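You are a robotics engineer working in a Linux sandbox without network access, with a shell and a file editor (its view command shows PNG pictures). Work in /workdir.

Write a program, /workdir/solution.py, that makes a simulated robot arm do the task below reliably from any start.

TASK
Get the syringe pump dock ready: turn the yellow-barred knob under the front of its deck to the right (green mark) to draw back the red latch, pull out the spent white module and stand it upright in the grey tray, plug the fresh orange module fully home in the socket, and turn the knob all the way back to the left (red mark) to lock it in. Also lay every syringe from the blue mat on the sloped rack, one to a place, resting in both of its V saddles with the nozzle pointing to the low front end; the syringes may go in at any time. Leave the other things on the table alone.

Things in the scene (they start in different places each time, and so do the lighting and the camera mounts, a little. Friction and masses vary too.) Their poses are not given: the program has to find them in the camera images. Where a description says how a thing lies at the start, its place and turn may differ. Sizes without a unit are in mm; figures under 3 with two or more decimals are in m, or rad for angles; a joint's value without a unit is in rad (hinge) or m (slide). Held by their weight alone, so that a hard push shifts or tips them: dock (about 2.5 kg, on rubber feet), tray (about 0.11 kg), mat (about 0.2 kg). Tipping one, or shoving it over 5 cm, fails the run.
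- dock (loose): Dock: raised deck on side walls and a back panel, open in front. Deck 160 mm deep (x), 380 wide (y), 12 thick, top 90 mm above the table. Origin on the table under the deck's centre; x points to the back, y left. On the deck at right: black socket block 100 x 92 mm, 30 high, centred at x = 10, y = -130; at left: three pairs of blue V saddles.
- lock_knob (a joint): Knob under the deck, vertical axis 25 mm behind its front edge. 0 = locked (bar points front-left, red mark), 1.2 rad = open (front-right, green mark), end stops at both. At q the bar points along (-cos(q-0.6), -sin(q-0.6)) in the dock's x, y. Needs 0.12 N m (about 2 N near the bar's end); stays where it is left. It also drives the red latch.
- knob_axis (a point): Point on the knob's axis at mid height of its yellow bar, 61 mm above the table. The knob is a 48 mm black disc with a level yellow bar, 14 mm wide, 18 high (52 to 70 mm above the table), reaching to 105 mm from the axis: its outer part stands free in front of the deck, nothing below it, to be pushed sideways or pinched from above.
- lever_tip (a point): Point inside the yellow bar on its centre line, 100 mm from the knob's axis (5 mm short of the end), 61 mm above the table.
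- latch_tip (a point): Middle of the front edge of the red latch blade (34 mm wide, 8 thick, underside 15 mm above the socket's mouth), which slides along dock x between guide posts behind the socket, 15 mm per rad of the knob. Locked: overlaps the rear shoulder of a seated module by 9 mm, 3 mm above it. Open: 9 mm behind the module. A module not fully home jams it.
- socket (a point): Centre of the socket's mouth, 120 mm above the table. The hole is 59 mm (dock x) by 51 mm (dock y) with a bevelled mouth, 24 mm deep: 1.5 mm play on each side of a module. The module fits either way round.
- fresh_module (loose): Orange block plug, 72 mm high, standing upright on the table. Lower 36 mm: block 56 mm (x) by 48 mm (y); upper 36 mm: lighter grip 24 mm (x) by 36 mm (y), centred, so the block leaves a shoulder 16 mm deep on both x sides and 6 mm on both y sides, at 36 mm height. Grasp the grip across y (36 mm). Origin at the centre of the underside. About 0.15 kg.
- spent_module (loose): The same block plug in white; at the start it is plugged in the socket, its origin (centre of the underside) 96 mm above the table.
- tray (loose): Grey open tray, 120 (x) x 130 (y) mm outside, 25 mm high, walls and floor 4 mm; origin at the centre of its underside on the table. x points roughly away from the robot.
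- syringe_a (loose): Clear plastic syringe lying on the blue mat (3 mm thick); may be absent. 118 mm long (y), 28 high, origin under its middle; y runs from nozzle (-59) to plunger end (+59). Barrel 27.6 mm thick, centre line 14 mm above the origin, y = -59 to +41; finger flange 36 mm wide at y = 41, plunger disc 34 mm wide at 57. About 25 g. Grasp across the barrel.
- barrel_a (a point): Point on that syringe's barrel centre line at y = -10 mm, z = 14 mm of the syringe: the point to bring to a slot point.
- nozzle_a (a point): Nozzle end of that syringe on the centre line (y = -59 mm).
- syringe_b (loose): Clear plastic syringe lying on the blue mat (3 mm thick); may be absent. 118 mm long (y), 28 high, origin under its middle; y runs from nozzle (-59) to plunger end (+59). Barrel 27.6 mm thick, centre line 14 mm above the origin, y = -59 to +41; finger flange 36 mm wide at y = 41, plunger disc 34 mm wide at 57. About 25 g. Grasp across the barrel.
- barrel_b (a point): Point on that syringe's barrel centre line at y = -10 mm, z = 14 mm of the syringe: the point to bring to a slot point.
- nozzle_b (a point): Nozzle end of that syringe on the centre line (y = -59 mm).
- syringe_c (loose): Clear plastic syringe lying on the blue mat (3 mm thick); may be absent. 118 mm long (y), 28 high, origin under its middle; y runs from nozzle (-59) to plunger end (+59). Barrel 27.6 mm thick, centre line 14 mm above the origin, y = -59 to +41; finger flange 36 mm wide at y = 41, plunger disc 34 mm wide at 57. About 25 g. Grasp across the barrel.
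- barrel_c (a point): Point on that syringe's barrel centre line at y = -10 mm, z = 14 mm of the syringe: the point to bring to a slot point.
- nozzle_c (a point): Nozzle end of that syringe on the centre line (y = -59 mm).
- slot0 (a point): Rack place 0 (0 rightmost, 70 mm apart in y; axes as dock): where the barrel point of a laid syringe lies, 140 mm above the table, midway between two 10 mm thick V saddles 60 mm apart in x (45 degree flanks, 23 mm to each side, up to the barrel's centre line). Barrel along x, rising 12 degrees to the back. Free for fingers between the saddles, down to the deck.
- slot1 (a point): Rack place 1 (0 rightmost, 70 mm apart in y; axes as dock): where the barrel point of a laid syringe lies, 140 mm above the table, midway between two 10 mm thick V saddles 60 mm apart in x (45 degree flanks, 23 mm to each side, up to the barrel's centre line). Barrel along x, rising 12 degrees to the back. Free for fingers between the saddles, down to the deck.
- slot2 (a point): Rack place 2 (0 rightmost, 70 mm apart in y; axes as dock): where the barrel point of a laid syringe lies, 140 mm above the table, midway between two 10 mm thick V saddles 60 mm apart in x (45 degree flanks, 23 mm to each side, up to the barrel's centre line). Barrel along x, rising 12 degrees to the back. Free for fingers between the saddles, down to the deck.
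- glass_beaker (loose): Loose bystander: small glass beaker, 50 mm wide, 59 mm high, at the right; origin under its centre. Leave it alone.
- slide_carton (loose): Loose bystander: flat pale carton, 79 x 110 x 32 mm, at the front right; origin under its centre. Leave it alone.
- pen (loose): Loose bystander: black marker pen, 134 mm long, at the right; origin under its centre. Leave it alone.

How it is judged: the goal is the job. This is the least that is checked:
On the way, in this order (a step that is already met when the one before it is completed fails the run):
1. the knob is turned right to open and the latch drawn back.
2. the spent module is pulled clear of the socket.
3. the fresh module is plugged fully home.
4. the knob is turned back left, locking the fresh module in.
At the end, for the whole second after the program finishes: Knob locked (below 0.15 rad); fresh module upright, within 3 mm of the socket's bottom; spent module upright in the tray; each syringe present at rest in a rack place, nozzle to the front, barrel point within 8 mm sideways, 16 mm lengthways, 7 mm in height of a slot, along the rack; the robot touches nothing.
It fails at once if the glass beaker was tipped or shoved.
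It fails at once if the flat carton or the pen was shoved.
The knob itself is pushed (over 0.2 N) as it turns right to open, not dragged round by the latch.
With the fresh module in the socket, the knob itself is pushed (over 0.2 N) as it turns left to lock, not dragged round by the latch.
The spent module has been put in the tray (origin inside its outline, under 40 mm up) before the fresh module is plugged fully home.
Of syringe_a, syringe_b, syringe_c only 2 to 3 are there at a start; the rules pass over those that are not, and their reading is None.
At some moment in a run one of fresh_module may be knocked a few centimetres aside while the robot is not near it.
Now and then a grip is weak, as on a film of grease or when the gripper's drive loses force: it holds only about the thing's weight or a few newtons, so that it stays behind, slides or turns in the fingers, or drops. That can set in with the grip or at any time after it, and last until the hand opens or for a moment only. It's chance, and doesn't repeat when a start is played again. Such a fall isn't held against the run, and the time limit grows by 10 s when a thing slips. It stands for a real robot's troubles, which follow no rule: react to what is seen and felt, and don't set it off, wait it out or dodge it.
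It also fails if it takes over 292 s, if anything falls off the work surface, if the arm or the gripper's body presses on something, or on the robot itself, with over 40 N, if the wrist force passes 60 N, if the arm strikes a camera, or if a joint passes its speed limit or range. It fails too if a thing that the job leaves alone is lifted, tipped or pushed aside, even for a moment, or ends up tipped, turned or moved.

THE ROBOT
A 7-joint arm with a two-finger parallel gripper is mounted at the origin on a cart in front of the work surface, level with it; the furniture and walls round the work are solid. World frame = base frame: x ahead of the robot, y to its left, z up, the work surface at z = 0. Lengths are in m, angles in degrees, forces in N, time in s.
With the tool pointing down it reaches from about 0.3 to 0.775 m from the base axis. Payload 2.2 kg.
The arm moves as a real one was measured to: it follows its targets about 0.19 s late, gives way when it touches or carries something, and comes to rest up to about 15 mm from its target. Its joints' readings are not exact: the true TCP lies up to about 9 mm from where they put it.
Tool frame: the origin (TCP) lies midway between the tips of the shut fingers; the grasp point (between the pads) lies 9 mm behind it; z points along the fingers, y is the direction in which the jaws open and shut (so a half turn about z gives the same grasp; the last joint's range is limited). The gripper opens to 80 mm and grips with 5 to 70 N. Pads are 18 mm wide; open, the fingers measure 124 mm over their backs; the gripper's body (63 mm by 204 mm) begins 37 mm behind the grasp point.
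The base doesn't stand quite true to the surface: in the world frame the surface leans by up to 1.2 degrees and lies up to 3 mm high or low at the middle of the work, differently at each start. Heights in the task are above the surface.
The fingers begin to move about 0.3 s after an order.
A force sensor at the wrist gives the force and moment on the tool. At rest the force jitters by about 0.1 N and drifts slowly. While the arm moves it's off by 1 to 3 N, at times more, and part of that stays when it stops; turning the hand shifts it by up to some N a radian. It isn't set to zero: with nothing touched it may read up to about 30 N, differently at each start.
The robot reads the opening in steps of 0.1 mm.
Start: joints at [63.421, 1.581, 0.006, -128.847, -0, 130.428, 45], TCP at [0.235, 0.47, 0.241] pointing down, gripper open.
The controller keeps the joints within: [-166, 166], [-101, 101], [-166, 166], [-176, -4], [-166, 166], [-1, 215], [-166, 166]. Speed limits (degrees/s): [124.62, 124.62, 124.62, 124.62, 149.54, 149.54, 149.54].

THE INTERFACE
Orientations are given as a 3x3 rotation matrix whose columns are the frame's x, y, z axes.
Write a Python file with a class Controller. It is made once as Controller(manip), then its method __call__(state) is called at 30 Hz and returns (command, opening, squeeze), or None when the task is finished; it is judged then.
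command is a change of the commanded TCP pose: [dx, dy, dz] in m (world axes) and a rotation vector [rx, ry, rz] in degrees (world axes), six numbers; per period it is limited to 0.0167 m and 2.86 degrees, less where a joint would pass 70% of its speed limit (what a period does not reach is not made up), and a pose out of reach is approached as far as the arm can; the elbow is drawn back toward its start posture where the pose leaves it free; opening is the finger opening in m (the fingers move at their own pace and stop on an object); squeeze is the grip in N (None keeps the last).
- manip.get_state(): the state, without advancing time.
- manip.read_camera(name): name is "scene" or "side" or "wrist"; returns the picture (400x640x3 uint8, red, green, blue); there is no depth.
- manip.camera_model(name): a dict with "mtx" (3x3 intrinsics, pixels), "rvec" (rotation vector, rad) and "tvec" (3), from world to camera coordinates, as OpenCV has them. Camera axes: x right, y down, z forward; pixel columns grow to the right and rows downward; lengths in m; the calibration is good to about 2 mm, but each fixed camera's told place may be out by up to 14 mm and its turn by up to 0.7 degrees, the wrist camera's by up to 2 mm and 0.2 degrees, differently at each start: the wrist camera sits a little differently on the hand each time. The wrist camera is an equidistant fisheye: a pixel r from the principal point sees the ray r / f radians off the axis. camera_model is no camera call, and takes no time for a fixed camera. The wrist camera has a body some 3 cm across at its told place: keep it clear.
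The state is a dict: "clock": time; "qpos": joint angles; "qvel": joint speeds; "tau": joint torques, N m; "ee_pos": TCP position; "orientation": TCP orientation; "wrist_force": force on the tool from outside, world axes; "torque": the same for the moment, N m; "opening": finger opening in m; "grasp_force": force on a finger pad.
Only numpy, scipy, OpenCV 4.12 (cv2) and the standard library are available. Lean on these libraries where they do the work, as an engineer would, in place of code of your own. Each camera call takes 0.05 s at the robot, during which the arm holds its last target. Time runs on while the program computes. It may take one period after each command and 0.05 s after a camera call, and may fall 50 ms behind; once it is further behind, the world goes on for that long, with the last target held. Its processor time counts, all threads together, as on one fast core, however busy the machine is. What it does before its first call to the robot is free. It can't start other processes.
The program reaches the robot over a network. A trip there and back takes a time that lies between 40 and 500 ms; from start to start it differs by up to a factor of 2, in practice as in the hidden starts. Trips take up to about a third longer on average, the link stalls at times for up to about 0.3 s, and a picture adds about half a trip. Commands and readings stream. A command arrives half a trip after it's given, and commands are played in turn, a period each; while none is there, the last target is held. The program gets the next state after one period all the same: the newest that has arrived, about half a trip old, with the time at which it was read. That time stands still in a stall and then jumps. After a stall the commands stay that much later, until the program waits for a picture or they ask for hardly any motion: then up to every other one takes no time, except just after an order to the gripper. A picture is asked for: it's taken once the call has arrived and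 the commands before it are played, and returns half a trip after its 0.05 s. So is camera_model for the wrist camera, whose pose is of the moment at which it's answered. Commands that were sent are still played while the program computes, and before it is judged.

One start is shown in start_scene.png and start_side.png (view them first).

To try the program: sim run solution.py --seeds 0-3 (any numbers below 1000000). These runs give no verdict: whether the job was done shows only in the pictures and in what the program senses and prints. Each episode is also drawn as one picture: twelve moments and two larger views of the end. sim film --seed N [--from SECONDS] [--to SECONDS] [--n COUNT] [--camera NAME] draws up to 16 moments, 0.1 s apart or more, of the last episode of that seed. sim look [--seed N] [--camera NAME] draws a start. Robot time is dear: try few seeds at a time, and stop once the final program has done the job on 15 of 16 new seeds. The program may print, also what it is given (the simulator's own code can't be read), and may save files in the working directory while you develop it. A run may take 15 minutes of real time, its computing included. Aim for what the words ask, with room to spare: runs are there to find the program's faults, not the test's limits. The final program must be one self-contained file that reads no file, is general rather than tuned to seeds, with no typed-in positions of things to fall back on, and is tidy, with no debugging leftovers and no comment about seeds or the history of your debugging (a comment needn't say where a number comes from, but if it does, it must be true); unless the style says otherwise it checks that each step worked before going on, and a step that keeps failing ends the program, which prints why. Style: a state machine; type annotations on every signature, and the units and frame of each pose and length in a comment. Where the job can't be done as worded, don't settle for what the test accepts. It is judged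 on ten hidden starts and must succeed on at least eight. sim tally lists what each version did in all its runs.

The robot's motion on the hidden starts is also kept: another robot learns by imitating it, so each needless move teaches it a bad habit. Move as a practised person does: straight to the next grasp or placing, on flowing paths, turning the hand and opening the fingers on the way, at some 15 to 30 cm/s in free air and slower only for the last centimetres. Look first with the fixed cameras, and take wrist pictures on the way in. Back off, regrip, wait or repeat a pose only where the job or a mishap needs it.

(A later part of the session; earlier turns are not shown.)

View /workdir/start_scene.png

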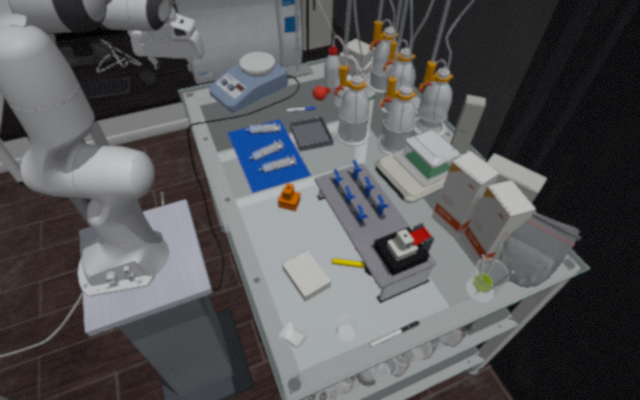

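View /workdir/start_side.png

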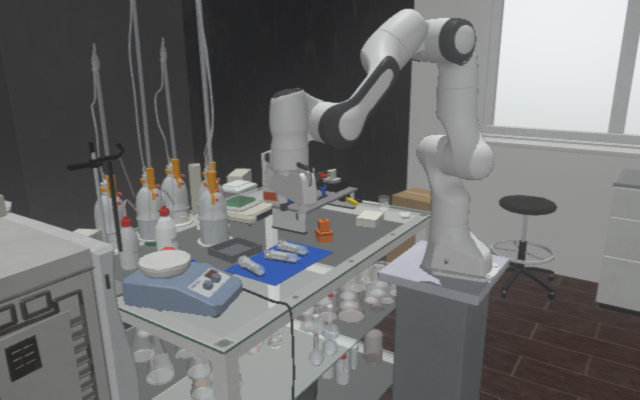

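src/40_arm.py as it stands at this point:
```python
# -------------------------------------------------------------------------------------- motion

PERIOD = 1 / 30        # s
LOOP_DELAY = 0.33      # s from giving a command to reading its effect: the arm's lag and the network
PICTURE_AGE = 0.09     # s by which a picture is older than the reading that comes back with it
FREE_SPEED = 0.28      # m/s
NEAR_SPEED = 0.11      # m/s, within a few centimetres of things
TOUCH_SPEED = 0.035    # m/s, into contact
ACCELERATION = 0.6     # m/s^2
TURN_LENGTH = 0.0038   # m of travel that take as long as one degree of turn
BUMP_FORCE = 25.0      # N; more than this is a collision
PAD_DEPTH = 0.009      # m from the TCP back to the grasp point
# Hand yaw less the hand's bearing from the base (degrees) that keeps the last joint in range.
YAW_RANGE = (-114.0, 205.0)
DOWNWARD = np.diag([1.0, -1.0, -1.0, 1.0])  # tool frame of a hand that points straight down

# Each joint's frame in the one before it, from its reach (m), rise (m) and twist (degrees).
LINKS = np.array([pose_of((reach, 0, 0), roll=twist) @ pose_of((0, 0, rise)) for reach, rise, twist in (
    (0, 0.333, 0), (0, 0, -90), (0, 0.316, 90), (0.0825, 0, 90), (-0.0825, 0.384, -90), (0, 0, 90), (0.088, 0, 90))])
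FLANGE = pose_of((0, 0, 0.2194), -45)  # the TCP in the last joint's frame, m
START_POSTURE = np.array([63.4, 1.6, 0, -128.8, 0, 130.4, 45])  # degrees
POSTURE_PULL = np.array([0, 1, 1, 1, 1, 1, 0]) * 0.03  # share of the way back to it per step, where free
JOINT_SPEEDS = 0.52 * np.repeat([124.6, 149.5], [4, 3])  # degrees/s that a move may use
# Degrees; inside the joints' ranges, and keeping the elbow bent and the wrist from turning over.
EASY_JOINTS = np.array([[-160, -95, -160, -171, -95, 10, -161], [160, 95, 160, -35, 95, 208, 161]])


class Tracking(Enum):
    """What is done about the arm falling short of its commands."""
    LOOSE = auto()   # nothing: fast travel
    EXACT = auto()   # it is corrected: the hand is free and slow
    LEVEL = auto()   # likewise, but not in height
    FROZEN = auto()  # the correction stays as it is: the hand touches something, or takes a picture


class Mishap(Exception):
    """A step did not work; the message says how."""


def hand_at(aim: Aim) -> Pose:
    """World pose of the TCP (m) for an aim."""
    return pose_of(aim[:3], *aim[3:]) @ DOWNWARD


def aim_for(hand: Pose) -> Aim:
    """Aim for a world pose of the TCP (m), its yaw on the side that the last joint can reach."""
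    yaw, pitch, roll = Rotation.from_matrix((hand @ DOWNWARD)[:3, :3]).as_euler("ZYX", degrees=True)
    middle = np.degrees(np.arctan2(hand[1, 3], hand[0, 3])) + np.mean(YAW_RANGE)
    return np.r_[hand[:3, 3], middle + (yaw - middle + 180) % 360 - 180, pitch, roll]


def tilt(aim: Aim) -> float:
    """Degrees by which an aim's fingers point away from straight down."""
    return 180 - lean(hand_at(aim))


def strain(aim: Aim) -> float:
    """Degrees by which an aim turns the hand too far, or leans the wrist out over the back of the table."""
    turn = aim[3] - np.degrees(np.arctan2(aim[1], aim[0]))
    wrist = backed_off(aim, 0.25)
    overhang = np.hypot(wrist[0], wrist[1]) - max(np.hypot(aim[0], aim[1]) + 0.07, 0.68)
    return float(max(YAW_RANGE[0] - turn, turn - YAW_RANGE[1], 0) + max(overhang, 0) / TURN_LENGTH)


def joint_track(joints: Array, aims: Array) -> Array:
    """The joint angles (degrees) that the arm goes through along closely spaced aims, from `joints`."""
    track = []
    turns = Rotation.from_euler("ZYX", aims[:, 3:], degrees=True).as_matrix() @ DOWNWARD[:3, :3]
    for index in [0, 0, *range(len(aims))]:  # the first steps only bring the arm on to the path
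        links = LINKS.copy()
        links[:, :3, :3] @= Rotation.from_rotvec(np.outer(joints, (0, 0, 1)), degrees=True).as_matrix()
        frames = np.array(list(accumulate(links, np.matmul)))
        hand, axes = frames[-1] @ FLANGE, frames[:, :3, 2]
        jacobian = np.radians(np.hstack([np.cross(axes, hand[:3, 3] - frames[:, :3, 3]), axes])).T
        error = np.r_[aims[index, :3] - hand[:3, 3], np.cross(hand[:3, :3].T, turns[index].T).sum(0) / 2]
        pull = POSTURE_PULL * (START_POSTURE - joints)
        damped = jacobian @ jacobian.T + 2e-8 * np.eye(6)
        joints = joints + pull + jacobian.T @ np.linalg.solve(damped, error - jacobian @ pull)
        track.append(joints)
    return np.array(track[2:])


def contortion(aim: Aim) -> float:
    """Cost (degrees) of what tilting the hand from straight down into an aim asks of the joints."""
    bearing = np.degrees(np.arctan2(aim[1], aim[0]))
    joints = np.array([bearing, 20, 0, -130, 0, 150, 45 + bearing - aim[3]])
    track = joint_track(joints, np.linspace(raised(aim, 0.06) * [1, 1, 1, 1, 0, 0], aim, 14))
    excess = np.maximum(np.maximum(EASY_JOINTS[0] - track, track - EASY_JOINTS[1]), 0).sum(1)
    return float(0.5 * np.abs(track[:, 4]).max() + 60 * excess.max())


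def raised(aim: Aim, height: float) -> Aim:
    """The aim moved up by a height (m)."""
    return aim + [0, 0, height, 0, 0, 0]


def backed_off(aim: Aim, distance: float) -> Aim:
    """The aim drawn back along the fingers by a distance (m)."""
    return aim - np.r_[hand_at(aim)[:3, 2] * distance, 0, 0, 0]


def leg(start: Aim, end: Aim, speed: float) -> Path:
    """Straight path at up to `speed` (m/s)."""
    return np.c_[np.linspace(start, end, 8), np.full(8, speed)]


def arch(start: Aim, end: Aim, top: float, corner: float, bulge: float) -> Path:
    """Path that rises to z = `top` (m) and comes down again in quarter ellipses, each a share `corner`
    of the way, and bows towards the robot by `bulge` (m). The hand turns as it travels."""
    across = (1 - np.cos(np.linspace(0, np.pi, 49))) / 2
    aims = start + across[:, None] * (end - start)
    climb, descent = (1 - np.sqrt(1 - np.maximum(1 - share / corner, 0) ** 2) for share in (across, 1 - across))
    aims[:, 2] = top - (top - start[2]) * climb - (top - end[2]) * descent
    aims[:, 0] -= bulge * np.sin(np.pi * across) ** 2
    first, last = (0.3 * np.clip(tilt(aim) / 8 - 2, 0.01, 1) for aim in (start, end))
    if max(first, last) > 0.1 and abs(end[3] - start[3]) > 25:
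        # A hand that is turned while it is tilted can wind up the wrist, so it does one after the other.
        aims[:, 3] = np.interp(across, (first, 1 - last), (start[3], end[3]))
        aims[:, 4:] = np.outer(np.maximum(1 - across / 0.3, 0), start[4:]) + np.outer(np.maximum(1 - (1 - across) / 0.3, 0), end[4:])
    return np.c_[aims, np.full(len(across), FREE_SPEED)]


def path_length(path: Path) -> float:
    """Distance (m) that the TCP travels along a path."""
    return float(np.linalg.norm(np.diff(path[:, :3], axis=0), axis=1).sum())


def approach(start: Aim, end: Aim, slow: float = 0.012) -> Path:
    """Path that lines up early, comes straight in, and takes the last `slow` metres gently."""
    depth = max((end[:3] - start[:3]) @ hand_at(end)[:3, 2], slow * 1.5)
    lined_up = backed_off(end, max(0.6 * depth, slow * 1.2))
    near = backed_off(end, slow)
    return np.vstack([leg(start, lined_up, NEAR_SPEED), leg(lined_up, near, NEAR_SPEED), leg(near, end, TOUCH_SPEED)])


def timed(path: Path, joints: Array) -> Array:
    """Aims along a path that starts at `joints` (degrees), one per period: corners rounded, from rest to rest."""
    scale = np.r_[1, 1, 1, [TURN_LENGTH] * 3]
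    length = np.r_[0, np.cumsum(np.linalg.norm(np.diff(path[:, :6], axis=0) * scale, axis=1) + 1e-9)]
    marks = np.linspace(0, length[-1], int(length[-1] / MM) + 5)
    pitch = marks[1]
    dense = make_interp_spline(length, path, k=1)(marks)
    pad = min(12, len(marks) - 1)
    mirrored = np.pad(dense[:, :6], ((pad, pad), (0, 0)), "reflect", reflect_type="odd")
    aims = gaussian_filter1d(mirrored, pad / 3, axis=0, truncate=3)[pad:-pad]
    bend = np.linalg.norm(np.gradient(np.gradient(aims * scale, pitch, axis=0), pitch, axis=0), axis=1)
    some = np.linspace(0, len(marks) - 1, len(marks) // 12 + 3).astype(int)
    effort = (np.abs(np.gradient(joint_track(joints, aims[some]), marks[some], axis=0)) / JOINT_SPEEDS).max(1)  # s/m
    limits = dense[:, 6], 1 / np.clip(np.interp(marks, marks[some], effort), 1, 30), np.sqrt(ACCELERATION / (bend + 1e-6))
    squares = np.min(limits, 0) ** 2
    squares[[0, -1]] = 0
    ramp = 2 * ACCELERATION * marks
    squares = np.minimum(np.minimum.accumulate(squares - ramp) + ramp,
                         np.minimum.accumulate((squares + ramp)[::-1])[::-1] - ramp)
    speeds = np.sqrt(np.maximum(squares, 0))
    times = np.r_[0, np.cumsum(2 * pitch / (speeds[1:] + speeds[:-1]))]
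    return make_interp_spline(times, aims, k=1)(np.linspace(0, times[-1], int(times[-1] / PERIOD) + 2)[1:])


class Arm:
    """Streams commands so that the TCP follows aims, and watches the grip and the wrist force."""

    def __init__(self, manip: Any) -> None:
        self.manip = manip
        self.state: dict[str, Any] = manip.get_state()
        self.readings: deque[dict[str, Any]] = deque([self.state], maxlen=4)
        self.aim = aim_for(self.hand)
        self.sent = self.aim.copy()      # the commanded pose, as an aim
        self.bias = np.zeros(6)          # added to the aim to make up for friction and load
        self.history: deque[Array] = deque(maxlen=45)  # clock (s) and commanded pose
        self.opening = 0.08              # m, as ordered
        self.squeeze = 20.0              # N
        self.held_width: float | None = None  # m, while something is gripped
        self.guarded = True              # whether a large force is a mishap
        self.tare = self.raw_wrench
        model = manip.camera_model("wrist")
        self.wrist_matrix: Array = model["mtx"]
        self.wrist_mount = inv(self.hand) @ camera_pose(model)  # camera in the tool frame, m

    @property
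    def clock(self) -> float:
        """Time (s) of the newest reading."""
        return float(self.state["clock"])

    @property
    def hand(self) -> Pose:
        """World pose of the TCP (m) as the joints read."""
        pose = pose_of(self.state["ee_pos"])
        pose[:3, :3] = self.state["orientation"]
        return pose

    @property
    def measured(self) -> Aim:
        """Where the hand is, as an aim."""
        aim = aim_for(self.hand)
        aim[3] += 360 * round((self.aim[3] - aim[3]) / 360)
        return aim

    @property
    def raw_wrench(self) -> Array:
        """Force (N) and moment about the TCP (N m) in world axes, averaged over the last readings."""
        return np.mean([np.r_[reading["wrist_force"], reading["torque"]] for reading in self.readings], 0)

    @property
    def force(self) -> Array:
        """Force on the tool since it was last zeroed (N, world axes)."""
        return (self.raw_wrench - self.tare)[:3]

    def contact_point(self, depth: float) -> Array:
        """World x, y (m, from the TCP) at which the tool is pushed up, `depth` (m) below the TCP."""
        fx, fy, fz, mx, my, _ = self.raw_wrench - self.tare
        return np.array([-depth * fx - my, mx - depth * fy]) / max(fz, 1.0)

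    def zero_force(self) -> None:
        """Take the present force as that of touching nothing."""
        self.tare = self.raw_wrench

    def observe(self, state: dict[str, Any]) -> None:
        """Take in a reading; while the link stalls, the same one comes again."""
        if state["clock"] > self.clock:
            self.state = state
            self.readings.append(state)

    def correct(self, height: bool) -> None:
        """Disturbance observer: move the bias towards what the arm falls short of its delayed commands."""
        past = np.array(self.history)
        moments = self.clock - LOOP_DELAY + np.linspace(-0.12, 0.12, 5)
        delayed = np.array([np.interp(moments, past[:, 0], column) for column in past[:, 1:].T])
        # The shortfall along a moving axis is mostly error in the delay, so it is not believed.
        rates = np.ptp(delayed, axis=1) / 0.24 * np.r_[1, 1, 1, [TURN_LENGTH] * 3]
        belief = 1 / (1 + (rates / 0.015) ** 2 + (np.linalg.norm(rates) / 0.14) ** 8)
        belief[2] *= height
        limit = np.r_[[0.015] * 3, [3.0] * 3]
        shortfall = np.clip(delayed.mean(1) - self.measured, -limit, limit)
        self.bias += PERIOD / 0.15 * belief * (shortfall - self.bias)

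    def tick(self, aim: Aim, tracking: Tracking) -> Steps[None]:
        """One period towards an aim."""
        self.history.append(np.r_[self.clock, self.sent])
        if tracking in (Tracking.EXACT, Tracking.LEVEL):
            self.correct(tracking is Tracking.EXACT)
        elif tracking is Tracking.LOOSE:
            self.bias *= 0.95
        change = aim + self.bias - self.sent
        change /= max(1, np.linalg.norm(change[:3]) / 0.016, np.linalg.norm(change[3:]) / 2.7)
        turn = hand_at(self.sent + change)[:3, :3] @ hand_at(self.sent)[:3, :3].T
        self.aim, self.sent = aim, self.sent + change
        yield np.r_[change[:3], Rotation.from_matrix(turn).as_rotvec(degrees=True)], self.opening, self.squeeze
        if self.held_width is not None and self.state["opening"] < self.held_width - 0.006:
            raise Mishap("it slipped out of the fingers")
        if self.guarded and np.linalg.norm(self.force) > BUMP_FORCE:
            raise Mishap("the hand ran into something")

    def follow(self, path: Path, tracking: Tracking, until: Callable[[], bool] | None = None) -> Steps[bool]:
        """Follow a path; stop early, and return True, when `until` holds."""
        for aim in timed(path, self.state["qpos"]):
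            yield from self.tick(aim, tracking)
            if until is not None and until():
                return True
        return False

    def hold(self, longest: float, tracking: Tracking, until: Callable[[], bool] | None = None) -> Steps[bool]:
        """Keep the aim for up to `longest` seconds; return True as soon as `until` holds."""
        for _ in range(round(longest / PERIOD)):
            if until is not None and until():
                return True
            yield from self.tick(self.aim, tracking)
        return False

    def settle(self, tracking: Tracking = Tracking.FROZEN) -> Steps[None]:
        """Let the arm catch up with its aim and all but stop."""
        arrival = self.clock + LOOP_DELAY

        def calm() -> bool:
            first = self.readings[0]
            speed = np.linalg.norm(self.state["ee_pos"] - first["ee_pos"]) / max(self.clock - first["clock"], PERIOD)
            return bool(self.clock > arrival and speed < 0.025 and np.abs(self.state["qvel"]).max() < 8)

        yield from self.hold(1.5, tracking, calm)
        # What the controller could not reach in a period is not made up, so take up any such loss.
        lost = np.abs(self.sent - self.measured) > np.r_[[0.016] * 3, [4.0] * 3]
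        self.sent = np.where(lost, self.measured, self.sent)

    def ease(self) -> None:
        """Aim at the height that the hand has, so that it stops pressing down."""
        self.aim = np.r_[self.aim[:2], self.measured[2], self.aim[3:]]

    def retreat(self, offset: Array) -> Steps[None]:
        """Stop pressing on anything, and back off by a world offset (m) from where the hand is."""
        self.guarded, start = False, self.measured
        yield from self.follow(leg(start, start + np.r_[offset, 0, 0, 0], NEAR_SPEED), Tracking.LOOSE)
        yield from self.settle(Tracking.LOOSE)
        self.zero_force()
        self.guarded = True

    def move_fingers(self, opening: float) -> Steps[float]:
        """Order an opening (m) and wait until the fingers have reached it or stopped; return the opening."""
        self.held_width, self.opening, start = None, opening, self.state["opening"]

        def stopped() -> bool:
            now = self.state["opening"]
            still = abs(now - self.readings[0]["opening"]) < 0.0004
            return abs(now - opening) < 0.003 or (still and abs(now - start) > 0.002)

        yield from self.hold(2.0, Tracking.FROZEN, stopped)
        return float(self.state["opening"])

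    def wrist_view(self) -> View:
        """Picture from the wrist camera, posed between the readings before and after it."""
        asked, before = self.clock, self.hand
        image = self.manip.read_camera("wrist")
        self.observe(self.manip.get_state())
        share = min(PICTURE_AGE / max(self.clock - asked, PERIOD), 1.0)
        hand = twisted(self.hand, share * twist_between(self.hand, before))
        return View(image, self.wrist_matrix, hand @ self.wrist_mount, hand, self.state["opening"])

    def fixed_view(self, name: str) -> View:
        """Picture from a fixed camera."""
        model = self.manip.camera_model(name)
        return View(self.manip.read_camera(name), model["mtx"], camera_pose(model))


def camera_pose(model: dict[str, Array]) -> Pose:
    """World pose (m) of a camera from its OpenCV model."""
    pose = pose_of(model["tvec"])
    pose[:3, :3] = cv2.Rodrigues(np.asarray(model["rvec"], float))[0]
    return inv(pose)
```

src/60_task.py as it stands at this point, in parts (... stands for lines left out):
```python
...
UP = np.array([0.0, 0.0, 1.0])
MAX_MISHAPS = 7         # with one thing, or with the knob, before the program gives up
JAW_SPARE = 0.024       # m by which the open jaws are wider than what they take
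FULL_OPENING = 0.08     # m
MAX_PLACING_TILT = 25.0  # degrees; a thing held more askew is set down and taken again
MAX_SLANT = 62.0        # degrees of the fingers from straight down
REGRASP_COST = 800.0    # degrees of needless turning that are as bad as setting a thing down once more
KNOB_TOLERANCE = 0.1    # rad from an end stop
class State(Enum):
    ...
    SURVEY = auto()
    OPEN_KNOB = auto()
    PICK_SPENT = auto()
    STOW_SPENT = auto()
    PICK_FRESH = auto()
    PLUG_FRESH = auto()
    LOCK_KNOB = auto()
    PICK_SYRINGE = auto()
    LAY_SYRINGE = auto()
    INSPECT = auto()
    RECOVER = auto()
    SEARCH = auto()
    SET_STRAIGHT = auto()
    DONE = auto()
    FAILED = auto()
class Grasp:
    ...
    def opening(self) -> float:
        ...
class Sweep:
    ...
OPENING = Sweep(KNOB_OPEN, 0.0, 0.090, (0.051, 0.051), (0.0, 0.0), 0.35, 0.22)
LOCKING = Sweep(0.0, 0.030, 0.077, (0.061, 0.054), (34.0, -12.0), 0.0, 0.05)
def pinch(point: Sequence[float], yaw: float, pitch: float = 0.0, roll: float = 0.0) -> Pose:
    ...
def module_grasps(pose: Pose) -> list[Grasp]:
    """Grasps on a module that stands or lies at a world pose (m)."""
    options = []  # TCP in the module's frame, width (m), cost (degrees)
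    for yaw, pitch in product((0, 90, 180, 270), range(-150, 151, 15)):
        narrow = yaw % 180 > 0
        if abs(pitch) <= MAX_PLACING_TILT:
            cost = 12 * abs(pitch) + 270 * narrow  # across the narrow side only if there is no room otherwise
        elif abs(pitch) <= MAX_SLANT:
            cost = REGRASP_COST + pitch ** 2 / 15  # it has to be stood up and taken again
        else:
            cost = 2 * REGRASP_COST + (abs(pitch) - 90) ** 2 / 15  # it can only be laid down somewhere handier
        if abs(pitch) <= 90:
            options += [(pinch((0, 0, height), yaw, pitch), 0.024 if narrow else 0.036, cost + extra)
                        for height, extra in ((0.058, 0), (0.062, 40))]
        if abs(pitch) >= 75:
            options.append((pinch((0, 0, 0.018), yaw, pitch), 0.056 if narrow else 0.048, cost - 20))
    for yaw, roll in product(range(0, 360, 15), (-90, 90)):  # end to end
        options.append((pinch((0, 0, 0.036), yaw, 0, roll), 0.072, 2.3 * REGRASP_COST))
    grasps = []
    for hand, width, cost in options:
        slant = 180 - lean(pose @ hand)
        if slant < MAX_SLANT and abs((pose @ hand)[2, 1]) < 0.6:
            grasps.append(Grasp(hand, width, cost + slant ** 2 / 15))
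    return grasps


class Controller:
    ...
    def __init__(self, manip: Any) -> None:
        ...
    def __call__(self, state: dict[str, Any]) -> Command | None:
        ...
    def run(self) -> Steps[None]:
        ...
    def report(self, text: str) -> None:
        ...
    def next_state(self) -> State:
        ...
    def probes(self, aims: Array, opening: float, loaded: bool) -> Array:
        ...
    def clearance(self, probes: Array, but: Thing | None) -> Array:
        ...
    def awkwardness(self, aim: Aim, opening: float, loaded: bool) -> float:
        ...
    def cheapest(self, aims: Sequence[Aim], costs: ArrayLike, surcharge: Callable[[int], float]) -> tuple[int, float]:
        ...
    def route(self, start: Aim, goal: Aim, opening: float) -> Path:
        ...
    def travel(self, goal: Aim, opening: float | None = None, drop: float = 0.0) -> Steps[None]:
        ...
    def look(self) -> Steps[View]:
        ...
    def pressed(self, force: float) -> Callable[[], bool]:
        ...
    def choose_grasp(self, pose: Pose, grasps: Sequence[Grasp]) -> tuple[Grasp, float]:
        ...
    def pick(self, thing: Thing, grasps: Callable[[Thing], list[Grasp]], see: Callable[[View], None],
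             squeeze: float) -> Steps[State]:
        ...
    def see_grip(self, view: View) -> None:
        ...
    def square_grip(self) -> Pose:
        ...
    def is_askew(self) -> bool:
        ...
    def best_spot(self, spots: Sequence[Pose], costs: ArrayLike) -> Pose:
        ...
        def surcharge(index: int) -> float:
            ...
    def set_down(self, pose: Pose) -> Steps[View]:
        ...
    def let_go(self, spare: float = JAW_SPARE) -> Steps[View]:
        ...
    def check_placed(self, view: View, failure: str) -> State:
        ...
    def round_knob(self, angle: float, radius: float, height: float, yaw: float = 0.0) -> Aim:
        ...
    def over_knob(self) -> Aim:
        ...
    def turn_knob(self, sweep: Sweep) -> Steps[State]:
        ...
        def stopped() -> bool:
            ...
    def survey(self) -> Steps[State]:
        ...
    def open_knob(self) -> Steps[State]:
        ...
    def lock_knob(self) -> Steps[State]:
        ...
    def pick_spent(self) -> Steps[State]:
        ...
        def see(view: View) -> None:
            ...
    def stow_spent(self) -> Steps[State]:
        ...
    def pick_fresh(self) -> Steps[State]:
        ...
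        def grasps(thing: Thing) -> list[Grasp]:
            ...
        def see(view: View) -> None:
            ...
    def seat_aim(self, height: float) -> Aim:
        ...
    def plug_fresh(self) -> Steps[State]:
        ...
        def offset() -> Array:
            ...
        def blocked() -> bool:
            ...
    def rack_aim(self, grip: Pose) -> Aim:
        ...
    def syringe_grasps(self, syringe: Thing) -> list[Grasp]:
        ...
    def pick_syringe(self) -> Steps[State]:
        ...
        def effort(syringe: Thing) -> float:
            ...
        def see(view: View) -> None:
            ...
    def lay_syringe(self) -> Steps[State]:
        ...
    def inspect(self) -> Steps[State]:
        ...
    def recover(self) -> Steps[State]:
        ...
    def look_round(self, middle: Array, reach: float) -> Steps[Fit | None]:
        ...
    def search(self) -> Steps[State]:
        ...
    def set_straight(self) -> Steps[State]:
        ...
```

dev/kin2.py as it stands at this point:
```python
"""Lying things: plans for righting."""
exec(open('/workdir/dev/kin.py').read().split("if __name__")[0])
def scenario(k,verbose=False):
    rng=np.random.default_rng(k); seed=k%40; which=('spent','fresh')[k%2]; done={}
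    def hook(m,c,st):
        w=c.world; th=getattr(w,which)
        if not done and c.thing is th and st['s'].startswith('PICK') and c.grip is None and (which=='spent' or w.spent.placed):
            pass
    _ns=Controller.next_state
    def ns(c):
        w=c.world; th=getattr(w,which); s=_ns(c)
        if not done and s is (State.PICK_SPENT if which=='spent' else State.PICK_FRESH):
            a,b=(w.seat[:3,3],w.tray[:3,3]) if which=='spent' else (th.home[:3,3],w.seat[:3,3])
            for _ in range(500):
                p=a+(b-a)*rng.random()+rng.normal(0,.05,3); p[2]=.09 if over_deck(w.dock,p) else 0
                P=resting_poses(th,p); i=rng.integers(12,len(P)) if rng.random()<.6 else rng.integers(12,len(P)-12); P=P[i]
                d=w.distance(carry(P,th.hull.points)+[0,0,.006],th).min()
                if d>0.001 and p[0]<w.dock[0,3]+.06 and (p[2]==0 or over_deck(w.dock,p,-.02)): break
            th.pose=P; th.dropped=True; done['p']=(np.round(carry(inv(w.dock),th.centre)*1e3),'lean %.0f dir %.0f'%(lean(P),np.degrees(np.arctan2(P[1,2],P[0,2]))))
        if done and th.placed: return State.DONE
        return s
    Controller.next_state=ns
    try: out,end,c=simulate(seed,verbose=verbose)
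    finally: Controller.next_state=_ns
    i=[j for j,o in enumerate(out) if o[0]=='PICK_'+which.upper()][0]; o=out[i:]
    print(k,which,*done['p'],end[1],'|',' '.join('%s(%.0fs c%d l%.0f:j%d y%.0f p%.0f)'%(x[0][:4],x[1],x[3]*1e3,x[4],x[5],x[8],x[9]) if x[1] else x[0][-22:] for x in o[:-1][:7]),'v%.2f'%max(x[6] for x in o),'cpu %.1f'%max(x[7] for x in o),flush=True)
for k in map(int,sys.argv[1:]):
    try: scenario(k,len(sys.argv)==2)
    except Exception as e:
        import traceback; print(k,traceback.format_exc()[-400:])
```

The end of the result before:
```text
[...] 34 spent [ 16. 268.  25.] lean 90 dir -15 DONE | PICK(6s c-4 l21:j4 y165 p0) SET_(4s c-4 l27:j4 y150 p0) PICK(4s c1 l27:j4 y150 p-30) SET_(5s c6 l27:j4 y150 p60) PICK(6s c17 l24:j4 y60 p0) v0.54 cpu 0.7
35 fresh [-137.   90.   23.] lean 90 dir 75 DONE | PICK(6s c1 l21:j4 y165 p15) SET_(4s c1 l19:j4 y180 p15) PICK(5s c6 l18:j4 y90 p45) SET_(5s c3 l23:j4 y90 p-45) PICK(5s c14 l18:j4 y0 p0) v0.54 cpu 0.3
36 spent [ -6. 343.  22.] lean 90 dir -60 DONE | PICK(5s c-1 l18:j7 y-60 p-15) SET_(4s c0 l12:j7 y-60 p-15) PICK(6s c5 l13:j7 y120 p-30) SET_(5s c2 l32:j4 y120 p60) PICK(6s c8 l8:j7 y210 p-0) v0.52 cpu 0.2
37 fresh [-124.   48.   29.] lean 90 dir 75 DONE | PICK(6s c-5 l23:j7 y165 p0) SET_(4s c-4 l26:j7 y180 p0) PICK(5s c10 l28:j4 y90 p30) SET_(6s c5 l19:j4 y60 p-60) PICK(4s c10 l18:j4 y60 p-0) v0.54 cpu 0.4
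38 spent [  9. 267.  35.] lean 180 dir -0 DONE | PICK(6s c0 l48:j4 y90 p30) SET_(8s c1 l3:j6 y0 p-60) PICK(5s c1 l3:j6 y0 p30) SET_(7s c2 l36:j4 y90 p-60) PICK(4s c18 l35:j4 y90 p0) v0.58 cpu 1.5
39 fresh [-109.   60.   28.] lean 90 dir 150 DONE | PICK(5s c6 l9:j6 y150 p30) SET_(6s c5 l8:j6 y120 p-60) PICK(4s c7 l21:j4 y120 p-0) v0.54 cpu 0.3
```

```bash
cd /workdir && python3 - <<'E'
exec(open('dev/edit.py').read())
sub('src/40_arm.py',[("return float(0.5 * np.abs(track[:, 4]).max() + 60 * excess.max())","return float(0.5 * np.abs(track[:, 4]).max() + 6 * max(track[:, 5].max() - 175, 0) + 60 * excess.max())")])
sub('src/60_task.py',[("cost = 2 * REGRASP_COST + (abs(pitch) - 90)","cost = 2.3 * REGRASP_COST + (abs(pitch) - 90)"),("0.072, 2.3 * REGRASP_COST","0.072, 2.6 * REGRASP_COST")])
s=open('dev/kin2.py').read()
s=s.replace("which=('spent','fresh')[k%2]","which='fresh'")
i=s.index("            for _ in range(500)"); j=s.index("            th.pose=P")
s=s[:i]+"            P=w.dock@pose_of((rng.uniform(-.11,-.055),carry(inv(w.dock),th.centre)[1],0),rng.uniform(0,180))\n"+s[j:]
s=s.replace("np.arctan2(P[1,2],P[0,2])","np.arctan2(P[1,0],P[0,0])")
open('dev/kin3.py','w').write(s)
E
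export OMP_NUM_THREADS=1 OPENBLAS_NUM_THREADS=1; for i in 0 1 2 3; do (python3 dev/kin3.py $(seq $((i*5)) $((i*5+4))) > data/k$i.txt 2>&1;  python3 dev/kin.py $(seq $((i*10)) $((i*10+9))) > data/n$i.txt 2>&1) & done; wait; cat data/k?.txt data/n?.txt | cut -c1-250
```

```text
0 fresh [-75. 170.  36.] lean 0 dir 52 DONE | PICK(5s c-3 l37:j4 y142 p45) SET_(4s c-3 l30:j4 y120 p45) PICK(5s c12 l26:j4 y30 p0) v0.54 cpu 0.3
1 fresh [-82. 248.  36.] lean 0 dir 178 DONE | PICK(5s c1 l26:j4 y-2 p0) v0.41 cpu 0.1
2 fresh [-96. 219.  36.] lean 0 dir 55 DONE | PICK(4s c10 l37:j4 y145 p-0) v0.38 cpu 0.1
3 fresh [-105.  106.   36.] lean 0 dir 41 DONE | PICK(4s c-4 l22:j4 y131 p15) v0.47 cpu 0.3
4 fresh [-58. 236.  36.] lean 0 dir 96 DONE | PICK(4s c9 l34:j4 y96 p-0) v0.37 cpu 0.1
5 fresh [-66.  70.  36.] lean 0 dir 139 DONE | PICK(4s c-6 l33:j4 y139 p-0) PLUG(0s c-6 l34:j4 y139 p-0) and ran into something RECO(1s c-6 l34:j4 y139 p-0) v3.52 cpu 0.4
6 fresh [-80. 124.  36.] lean 0 dir 59 DONE | PICK(4s c-5 l42:j4 y149 p-0) v0.36 cpu 0.3
7 fresh [-76.  60.  36.] lean 0 dir 159 DONE | PICK(4s c-5 l32:j4 y159 p-0) PLUG(0s c1000 l32:j4 y159 p-0) and ran into something RECO(1s c-6 l32:j4 y159 p-0) v3.61 cpu 0.3
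8 fresh [-92.  52.  36.] lean 0 dir -176 DONE | PICK(6s c3 l22:j4 y4 p-15) v0.45 cpu 0.2
9 fresh [-62. 183.  36.] lean 0 dir 55 DONE | PICK(5s c-1 l38:j4 y145 p45) SET_(7s c-3 l33:j4 y120 p45) PICK(5s c8 l32:j4 y30 p0) v0.54 cpu 0.2
10 fresh [-57.  94.  36.] lean 0 dir 42 DONE | PICK(5s c-6 l35:j4 y42 p-0) PLUG(0s c1000 l45:j4 y42 p-0) and ran into something RECO(1s c-6 l44:j4 y42 p-0) v3.02 cpu 0.4
11 fresh [-103.  109.   36.] lean 0 dir 80 DONE | PICK(4s c10 l33:j7 y170 p-0) v0.42 cpu 0.1
12 fresh [-96. 155.  36.] lean 0 dir 162 DONE | PICK(4s c-1 l40:j4 y162 p-0) v0.39 cpu 0.2
13 fresh [-62.  68.  36.] lean 0 dir 149 DONE | PICK(4s c-5 l50:j4 y149 p-0) PLUG(0s c1000 l53:j4 y149 p-0) and ran into something RECO(1s c-6 l53:j4 y149 p-0) v2.78 cpu 0.3
14 fresh [-64. 128.  36.] lean 0 dir 71 DONE | PICK(4s c-5 l40:j4 y161 p-0) PLUG(0s c-6 l41:j4 y161 p-0) and ran into something RECO(1s c-6 l41:j4 y161 p-0) v3.19 cpu 0.3
15 fresh [-72. 166.  36.] lean 0 dir 146 DONE | PICK(4s c-3 l34:j4 y146 p15) PLUG(0s c1000 l36:j4 y146 p15) and ran into something RECO(1s c-5 l36:j4 y146 p15) v3.56 cpu 0.3
16 fresh [-79.  70.  36.] lean 0 dir 73 DONE | PICK(4s c-5 l30:j4 y163 p15) PLUG(0s c1000 l33:j4 y163 p15) and ran into something RECO(1s c-5 l32:j4 y163 p15) v3.76 cpu 0.4
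17 fresh [-64. 137.  36.] lean 0 dir 36 DONE | PICK(5s c-5 l36:j4 y126 p60) SET_(5s c-4 l25:j4 y120 p60) PICK(6s c18 l16:j4 y30 p-0) v0.56 cpu 0.3
18 fresh [-88. 103.  36.] lean 0 dir 132 DONE | PICK(4s c-5 l39:j4 y132 p0) v0.37 cpu 0.3
19 fresh [-87.  39.  36.] lean 0 dir 157 DONE | PICK(4s c-3 l15:j6 y157 p30) SET_(6s c0 l12:j6 y120 p30) PICK(4s c5 l27:j4 y120 p0) v0.54 cpu 0.2
0 54 DONE top 229 119 224 199 104 183 184 183 225 | clr 0 0 -14 9 -14 0 0 -5 3 -5 3 | lim 24 v 0.50 | tilt [] tray yaw 176 plug yaw 3 cpu 0.27
1 54 DONE top 229 116 240 195 144 183 183 183 224 | clr 0 0 -14 10 -14 -1 0 -5 3 -5 3 | lim 17 v 0.52 | tilt [] tray yaw 171 plug yaw 7 cpu 0.36
2 69 DONE top 229 119 243 199 103 183 183 183 183 183 224 | clr 0 0 -14 10 -14 0 0 -5 3 -5 3 -5 3 | lim 21 v 0.43 | tilt [] tray yaw 171 plug yaw 2 cpu 0.34
3 56 DONE top 229 117 244 199 123 182 182 182 223 | clr 0 0 -14 8 -14 0 0 -5 3 -5 3 | lim 16 v 0.52 | tilt [] tray yaw 171 plug yaw 88 cpu 0.30
4 56 DONE top 229 115 240 195 164 183 183 183 224 | clr 0 0 -14 10 -14 -1 0 -5 3 -5 3 | lim 17 v 0.52 | tilt [] tray yaw 179 plug yaw 4 cpu 0.35
5 64 DONE top 229 117 224 199 104 182 182 182 182 182 223 | clr 0 0 -14 10 -14 0 0 -5 3 -5 3 -5 3 | lim 15 v 0.52 | tilt [] tray yaw 175 plug yaw 83 cpu 0.34
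6 55 DONE top 209 117 224 199 103 182 182 182 223 | clr 0 0 -14 9 -14 -1 0 -5 3 -5 3 | lim 20 v 0.42 | tilt [] tray yaw 169 plug yaw -3 cpu 0.35
7 55 DONE top 229 135 224 178 103 182 182 182 223 | clr 0 0 -14 3 -14 0 0 -5 3 -5 3 | lim 15 v 0.52 | tilt [(-14, 0)] tray yaw 177 plug yaw -3 cpu 0.27
8 56 DONE top 209 137 244 199 103 182 182 182 223 | clr 0 0 -14 10 -14 0 0 -5 3 -5 3 | lim 14 v 0.52 | tilt [] tray yaw 175 plug yaw 96 cpu 0.33
9 67 DONE top 229 115 220 195 104 183 183 183 184 184 225 | clr -1 0 -14 9 -14 0 0 -5 3 -5 3 -5 3 | lim 24 v 0.47 | tilt [] tray yaw 176 plug yaw 4 cpu 0.36
10 69 DONE top 229 119 244 199 104 184 185 183 184 184 225 | clr -1 0 -14 9 -14 0 0 -5 -2 -5 3 -5 3 | lim 19 v 0.52 | tilt [] tray yaw 172 plug yaw 95 cpu 0.35
11 65 DONE top 229 117 244 199 103 182 182 182 182 182 223 | clr 0 0 -14 9 -14 0 0 -5 3 -5 3 -5 3 | lim 17 v 0.52 | tilt [] tray yaw 181 plug yaw 80 cpu 0.33
12 63 DONE top 229 119 224 199 104 183 183 183 183 183 224 | clr 0 0 -14 10 -14 0 0 -5 3 -5 3 -5 3 | lim 21 v 0.42 | tilt [] tray yaw 177 plug yaw -9 cpu 0.35
13 56 DONE top 209 135 220 195 104 183 184 184 225 | clr -1 0 -14 10 -14 0 0 -5 3 -5 3 | lim 24 v 0.52 | tilt [] tray yaw 178 plug yaw -5 cpu 0.29
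14 65 DONE top 209 118 224 199 103 182 183 184 184 182 223 | clr 0 0 -14 10 -14 0 0 -5 3 -6 4 -5 3 | lim 21 v 0.43 | tilt [(0, 12)] tray yaw 174 plug yaw 96 cpu 0.36
15 68 DONE top 229 119 224 199 104 183 183 183 183 183 224 | clr 0 0 -14 10 -14 0 0 -5 3 -5 3 -5 3 | lim 20 v 0.42 | tilt [] tray yaw 181 plug yaw -1 cpu 0.34
16 56 DONE top 229 117 224 199 103 182 182 184 225 | clr -1 0 -14 10 -14 0 0 -5 3 -5 4 | lim 21 v 0.41 | tilt [(0, -12)] tray yaw 182 plug yaw -5 cpu 0.23
17 62 DONE top 209 118 224 199 103 182 183 182 183 183 224 | clr 0 0 -14 9 -14 -1 0 -5 3 -5 3 -5 3 | lim 20 v 0.41 | tilt [] tray yaw 179 plug yaw 7 cpu 0.36
18 57 DONE top 209 116 224 199 103 181 182 181 222 | clr 0 0 -14 10 -14 0 0 -5 3 -5 3 | lim 19 v 0.47 | tilt [] tray yaw 169 plug yaw 93 cpu 0.31
19 54 DONE top 209 135 224 199 103 181 182 181 222 | clr -1 0 -14 0 -14 -1 0 -5 3 -5 3 | lim 24 v 0.48 | tilt [(-14, 0)] tray yaw 174 plug yaw 80 cpu 0.29
20 53 DONE top 209 118 224 199 104 183 183 183 224 | clr 0 0 -14 10 -14 0 0 -5 3 -5 3 | lim 20 v 0.46 | tilt [] tray yaw 173 plug yaw 2 cpu 0.33
21 66 DONE top 209 117 224 199 103 182 182 182 182 182 223 | clr 0 0 -14 9 -14 0 0 -5 3 -5 3 -5 3 | lim 22 v 0.46 | tilt [] tray yaw 171 plug yaw -2 cpu 0.36
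22 69 DONE top 229 134 220 195 103 182 183 183 183 183 224 | clr -1 0 -14 10 -14 -1 0 -5 3 -5 3 -5 3 | lim 20 v 0.46 | tilt [] tray yaw 178 plug yaw 3 cpu 0.37
23 63 DONE top 209 134 220 195 103 183 183 183 183 183 224 | clr 0 0 -14 9 -14 -1 0 -5 3 -5 3 -5 3 | lim 24 v 0.43 | tilt [] tray yaw 171 plug yaw 2 cpu 0.39
24 55 DONE top 209 118 224 199 103 183 183 183 224 | clr 0 0 -14 10 -14 -1 0 -5 3 -5 3 | lim 19 v 0.52 | tilt [] tray yaw 172 plug yaw 1 cpu 0.34
25 55 DONE top 209 132 220 195 103 181 182 181 222 | clr -1 0 -14 10 -14 0 0 -5 3 -5 3 | lim 17 v 0.46 | tilt [] tray yaw 179 plug yaw -2 cpu 0.32
26 65 DONE top 229 119 224 199 104 183 183 183 184 184 225 | clr 0 0 -14 10 -14 -1 0 -5 3 -5 3 -5 3 | lim 22 v 0.52 | tilt [] tray yaw 181 plug yaw 4 cpu 0.22
27 58 DONE top 229 119 244 199 124 183 203 183 224 | clr 0 0 -14 7 -14 0 0 -5 3 -5 3 | lim 20 v 0.42 | tilt [] tray yaw 177 plug yaw 5 cpu 0.27
28 65 DONE top 209 116 224 198 103 182 183 182 183 183 224 | clr 0 0 -14 7 -14 0 0 -5 3 -5 3 -5 3 | lim 22 v 0.52 | tilt [(14, 0)] tray yaw 181 plug yaw -7 cpu 0.35
29 66 DONE top 229 133 220 195 103 182 182 182 182 182 223 | clr -1 0 -14 10 -14 -1 0 -5 3 -5 3 -5 3 | lim 21 v 0.47 | tilt [] tray yaw 171 plug yaw 2 cpu 0.36
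30 63 DONE top 209 119 224 199 103 183 183 183 183 184 225 | clr -1 0 -14 10 -14 0 0 -5 3 -5 3 -5 3 | lim 22 v 0.41 | tilt [] tray yaw 181 plug yaw 1 cpu 0.36
31 67 DONE top 229 113 240 195 103 184 204 182 182 182 223 | clr 0 0 -14 8 -14 0 0 -5 4 -5 3 -5 3 | lim 18 v 0.52 | tilt [(0, 12)] tray yaw 174 plug yaw -2 cpu 0.35
32 58 DONE top 229 134 220 195 124 183 183 183 224 | clr 0 0 -14 5 -14 0 0 -5 3 -5 3 | lim 16 v 0.51 | tilt [] tray yaw 177 plug yaw -3 cpu 0.31
33 66 DONE top 209 118 224 199 104 183 183 183 183 183 224 | clr 0 0 -14 10 -14 0 0 -5 3 -5 3 -5 3 | lim 24 v 0.49 | tilt [] tray yaw 172 plug yaw -3 cpu 0.39
34 65 DONE top 209 113 220 195 103 180 180 182 182 181 222 | clr 0 0 -14 9 -14 -1 0 -5 6 -5 3 -5 3 | lim 22 v 0.45 | tilt [] tray yaw 173 plug yaw 1 cpu 0.35
35 65 DONE top 230 119 224 199 124 183 184 183 184 184 225 | clr 0 0 -14 9 -14 -1 0 -5 3 -5 3 -5 3 | lim 23 v 0.52 | tilt [] tray yaw 172 plug yaw 7 cpu 0.35
36 57 DONE top 229 118 224 199 104 183 183 183 224 | clr -1 0 -14 10 -14 0 0 -5 3 -5 3 | lim 19 v 0.52 | tilt [] tray yaw 172 plug yaw -3 cpu 0.29
37 66 DONE top 229 116 224 199 123 182 182 182 182 181 222 | clr 0 0 -14 10 -14 0 0 -5 3 -5 3 -5 3 | lim 12 v 0.52 | tilt [] tray yaw 176 plug yaw 1 cpu 0.37
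38 58 DONE top 229 134 220 195 123 182 183 183 224 | clr 0 0 -14 10 -14 0 0 -5 3 -5 3 | lim 16 v 0.52 | tilt [] tray yaw 176 plug yaw 91 cpu 0.32
39 55 DONE top 209 133 220 195 103 182 182 182 223 | clr -1 0 -14 10 -14 0 0 -5 3 -5 3 | lim 23 v 0.47 | tilt [] tray yaw 179 plug yaw -5 cpu 0.29
```

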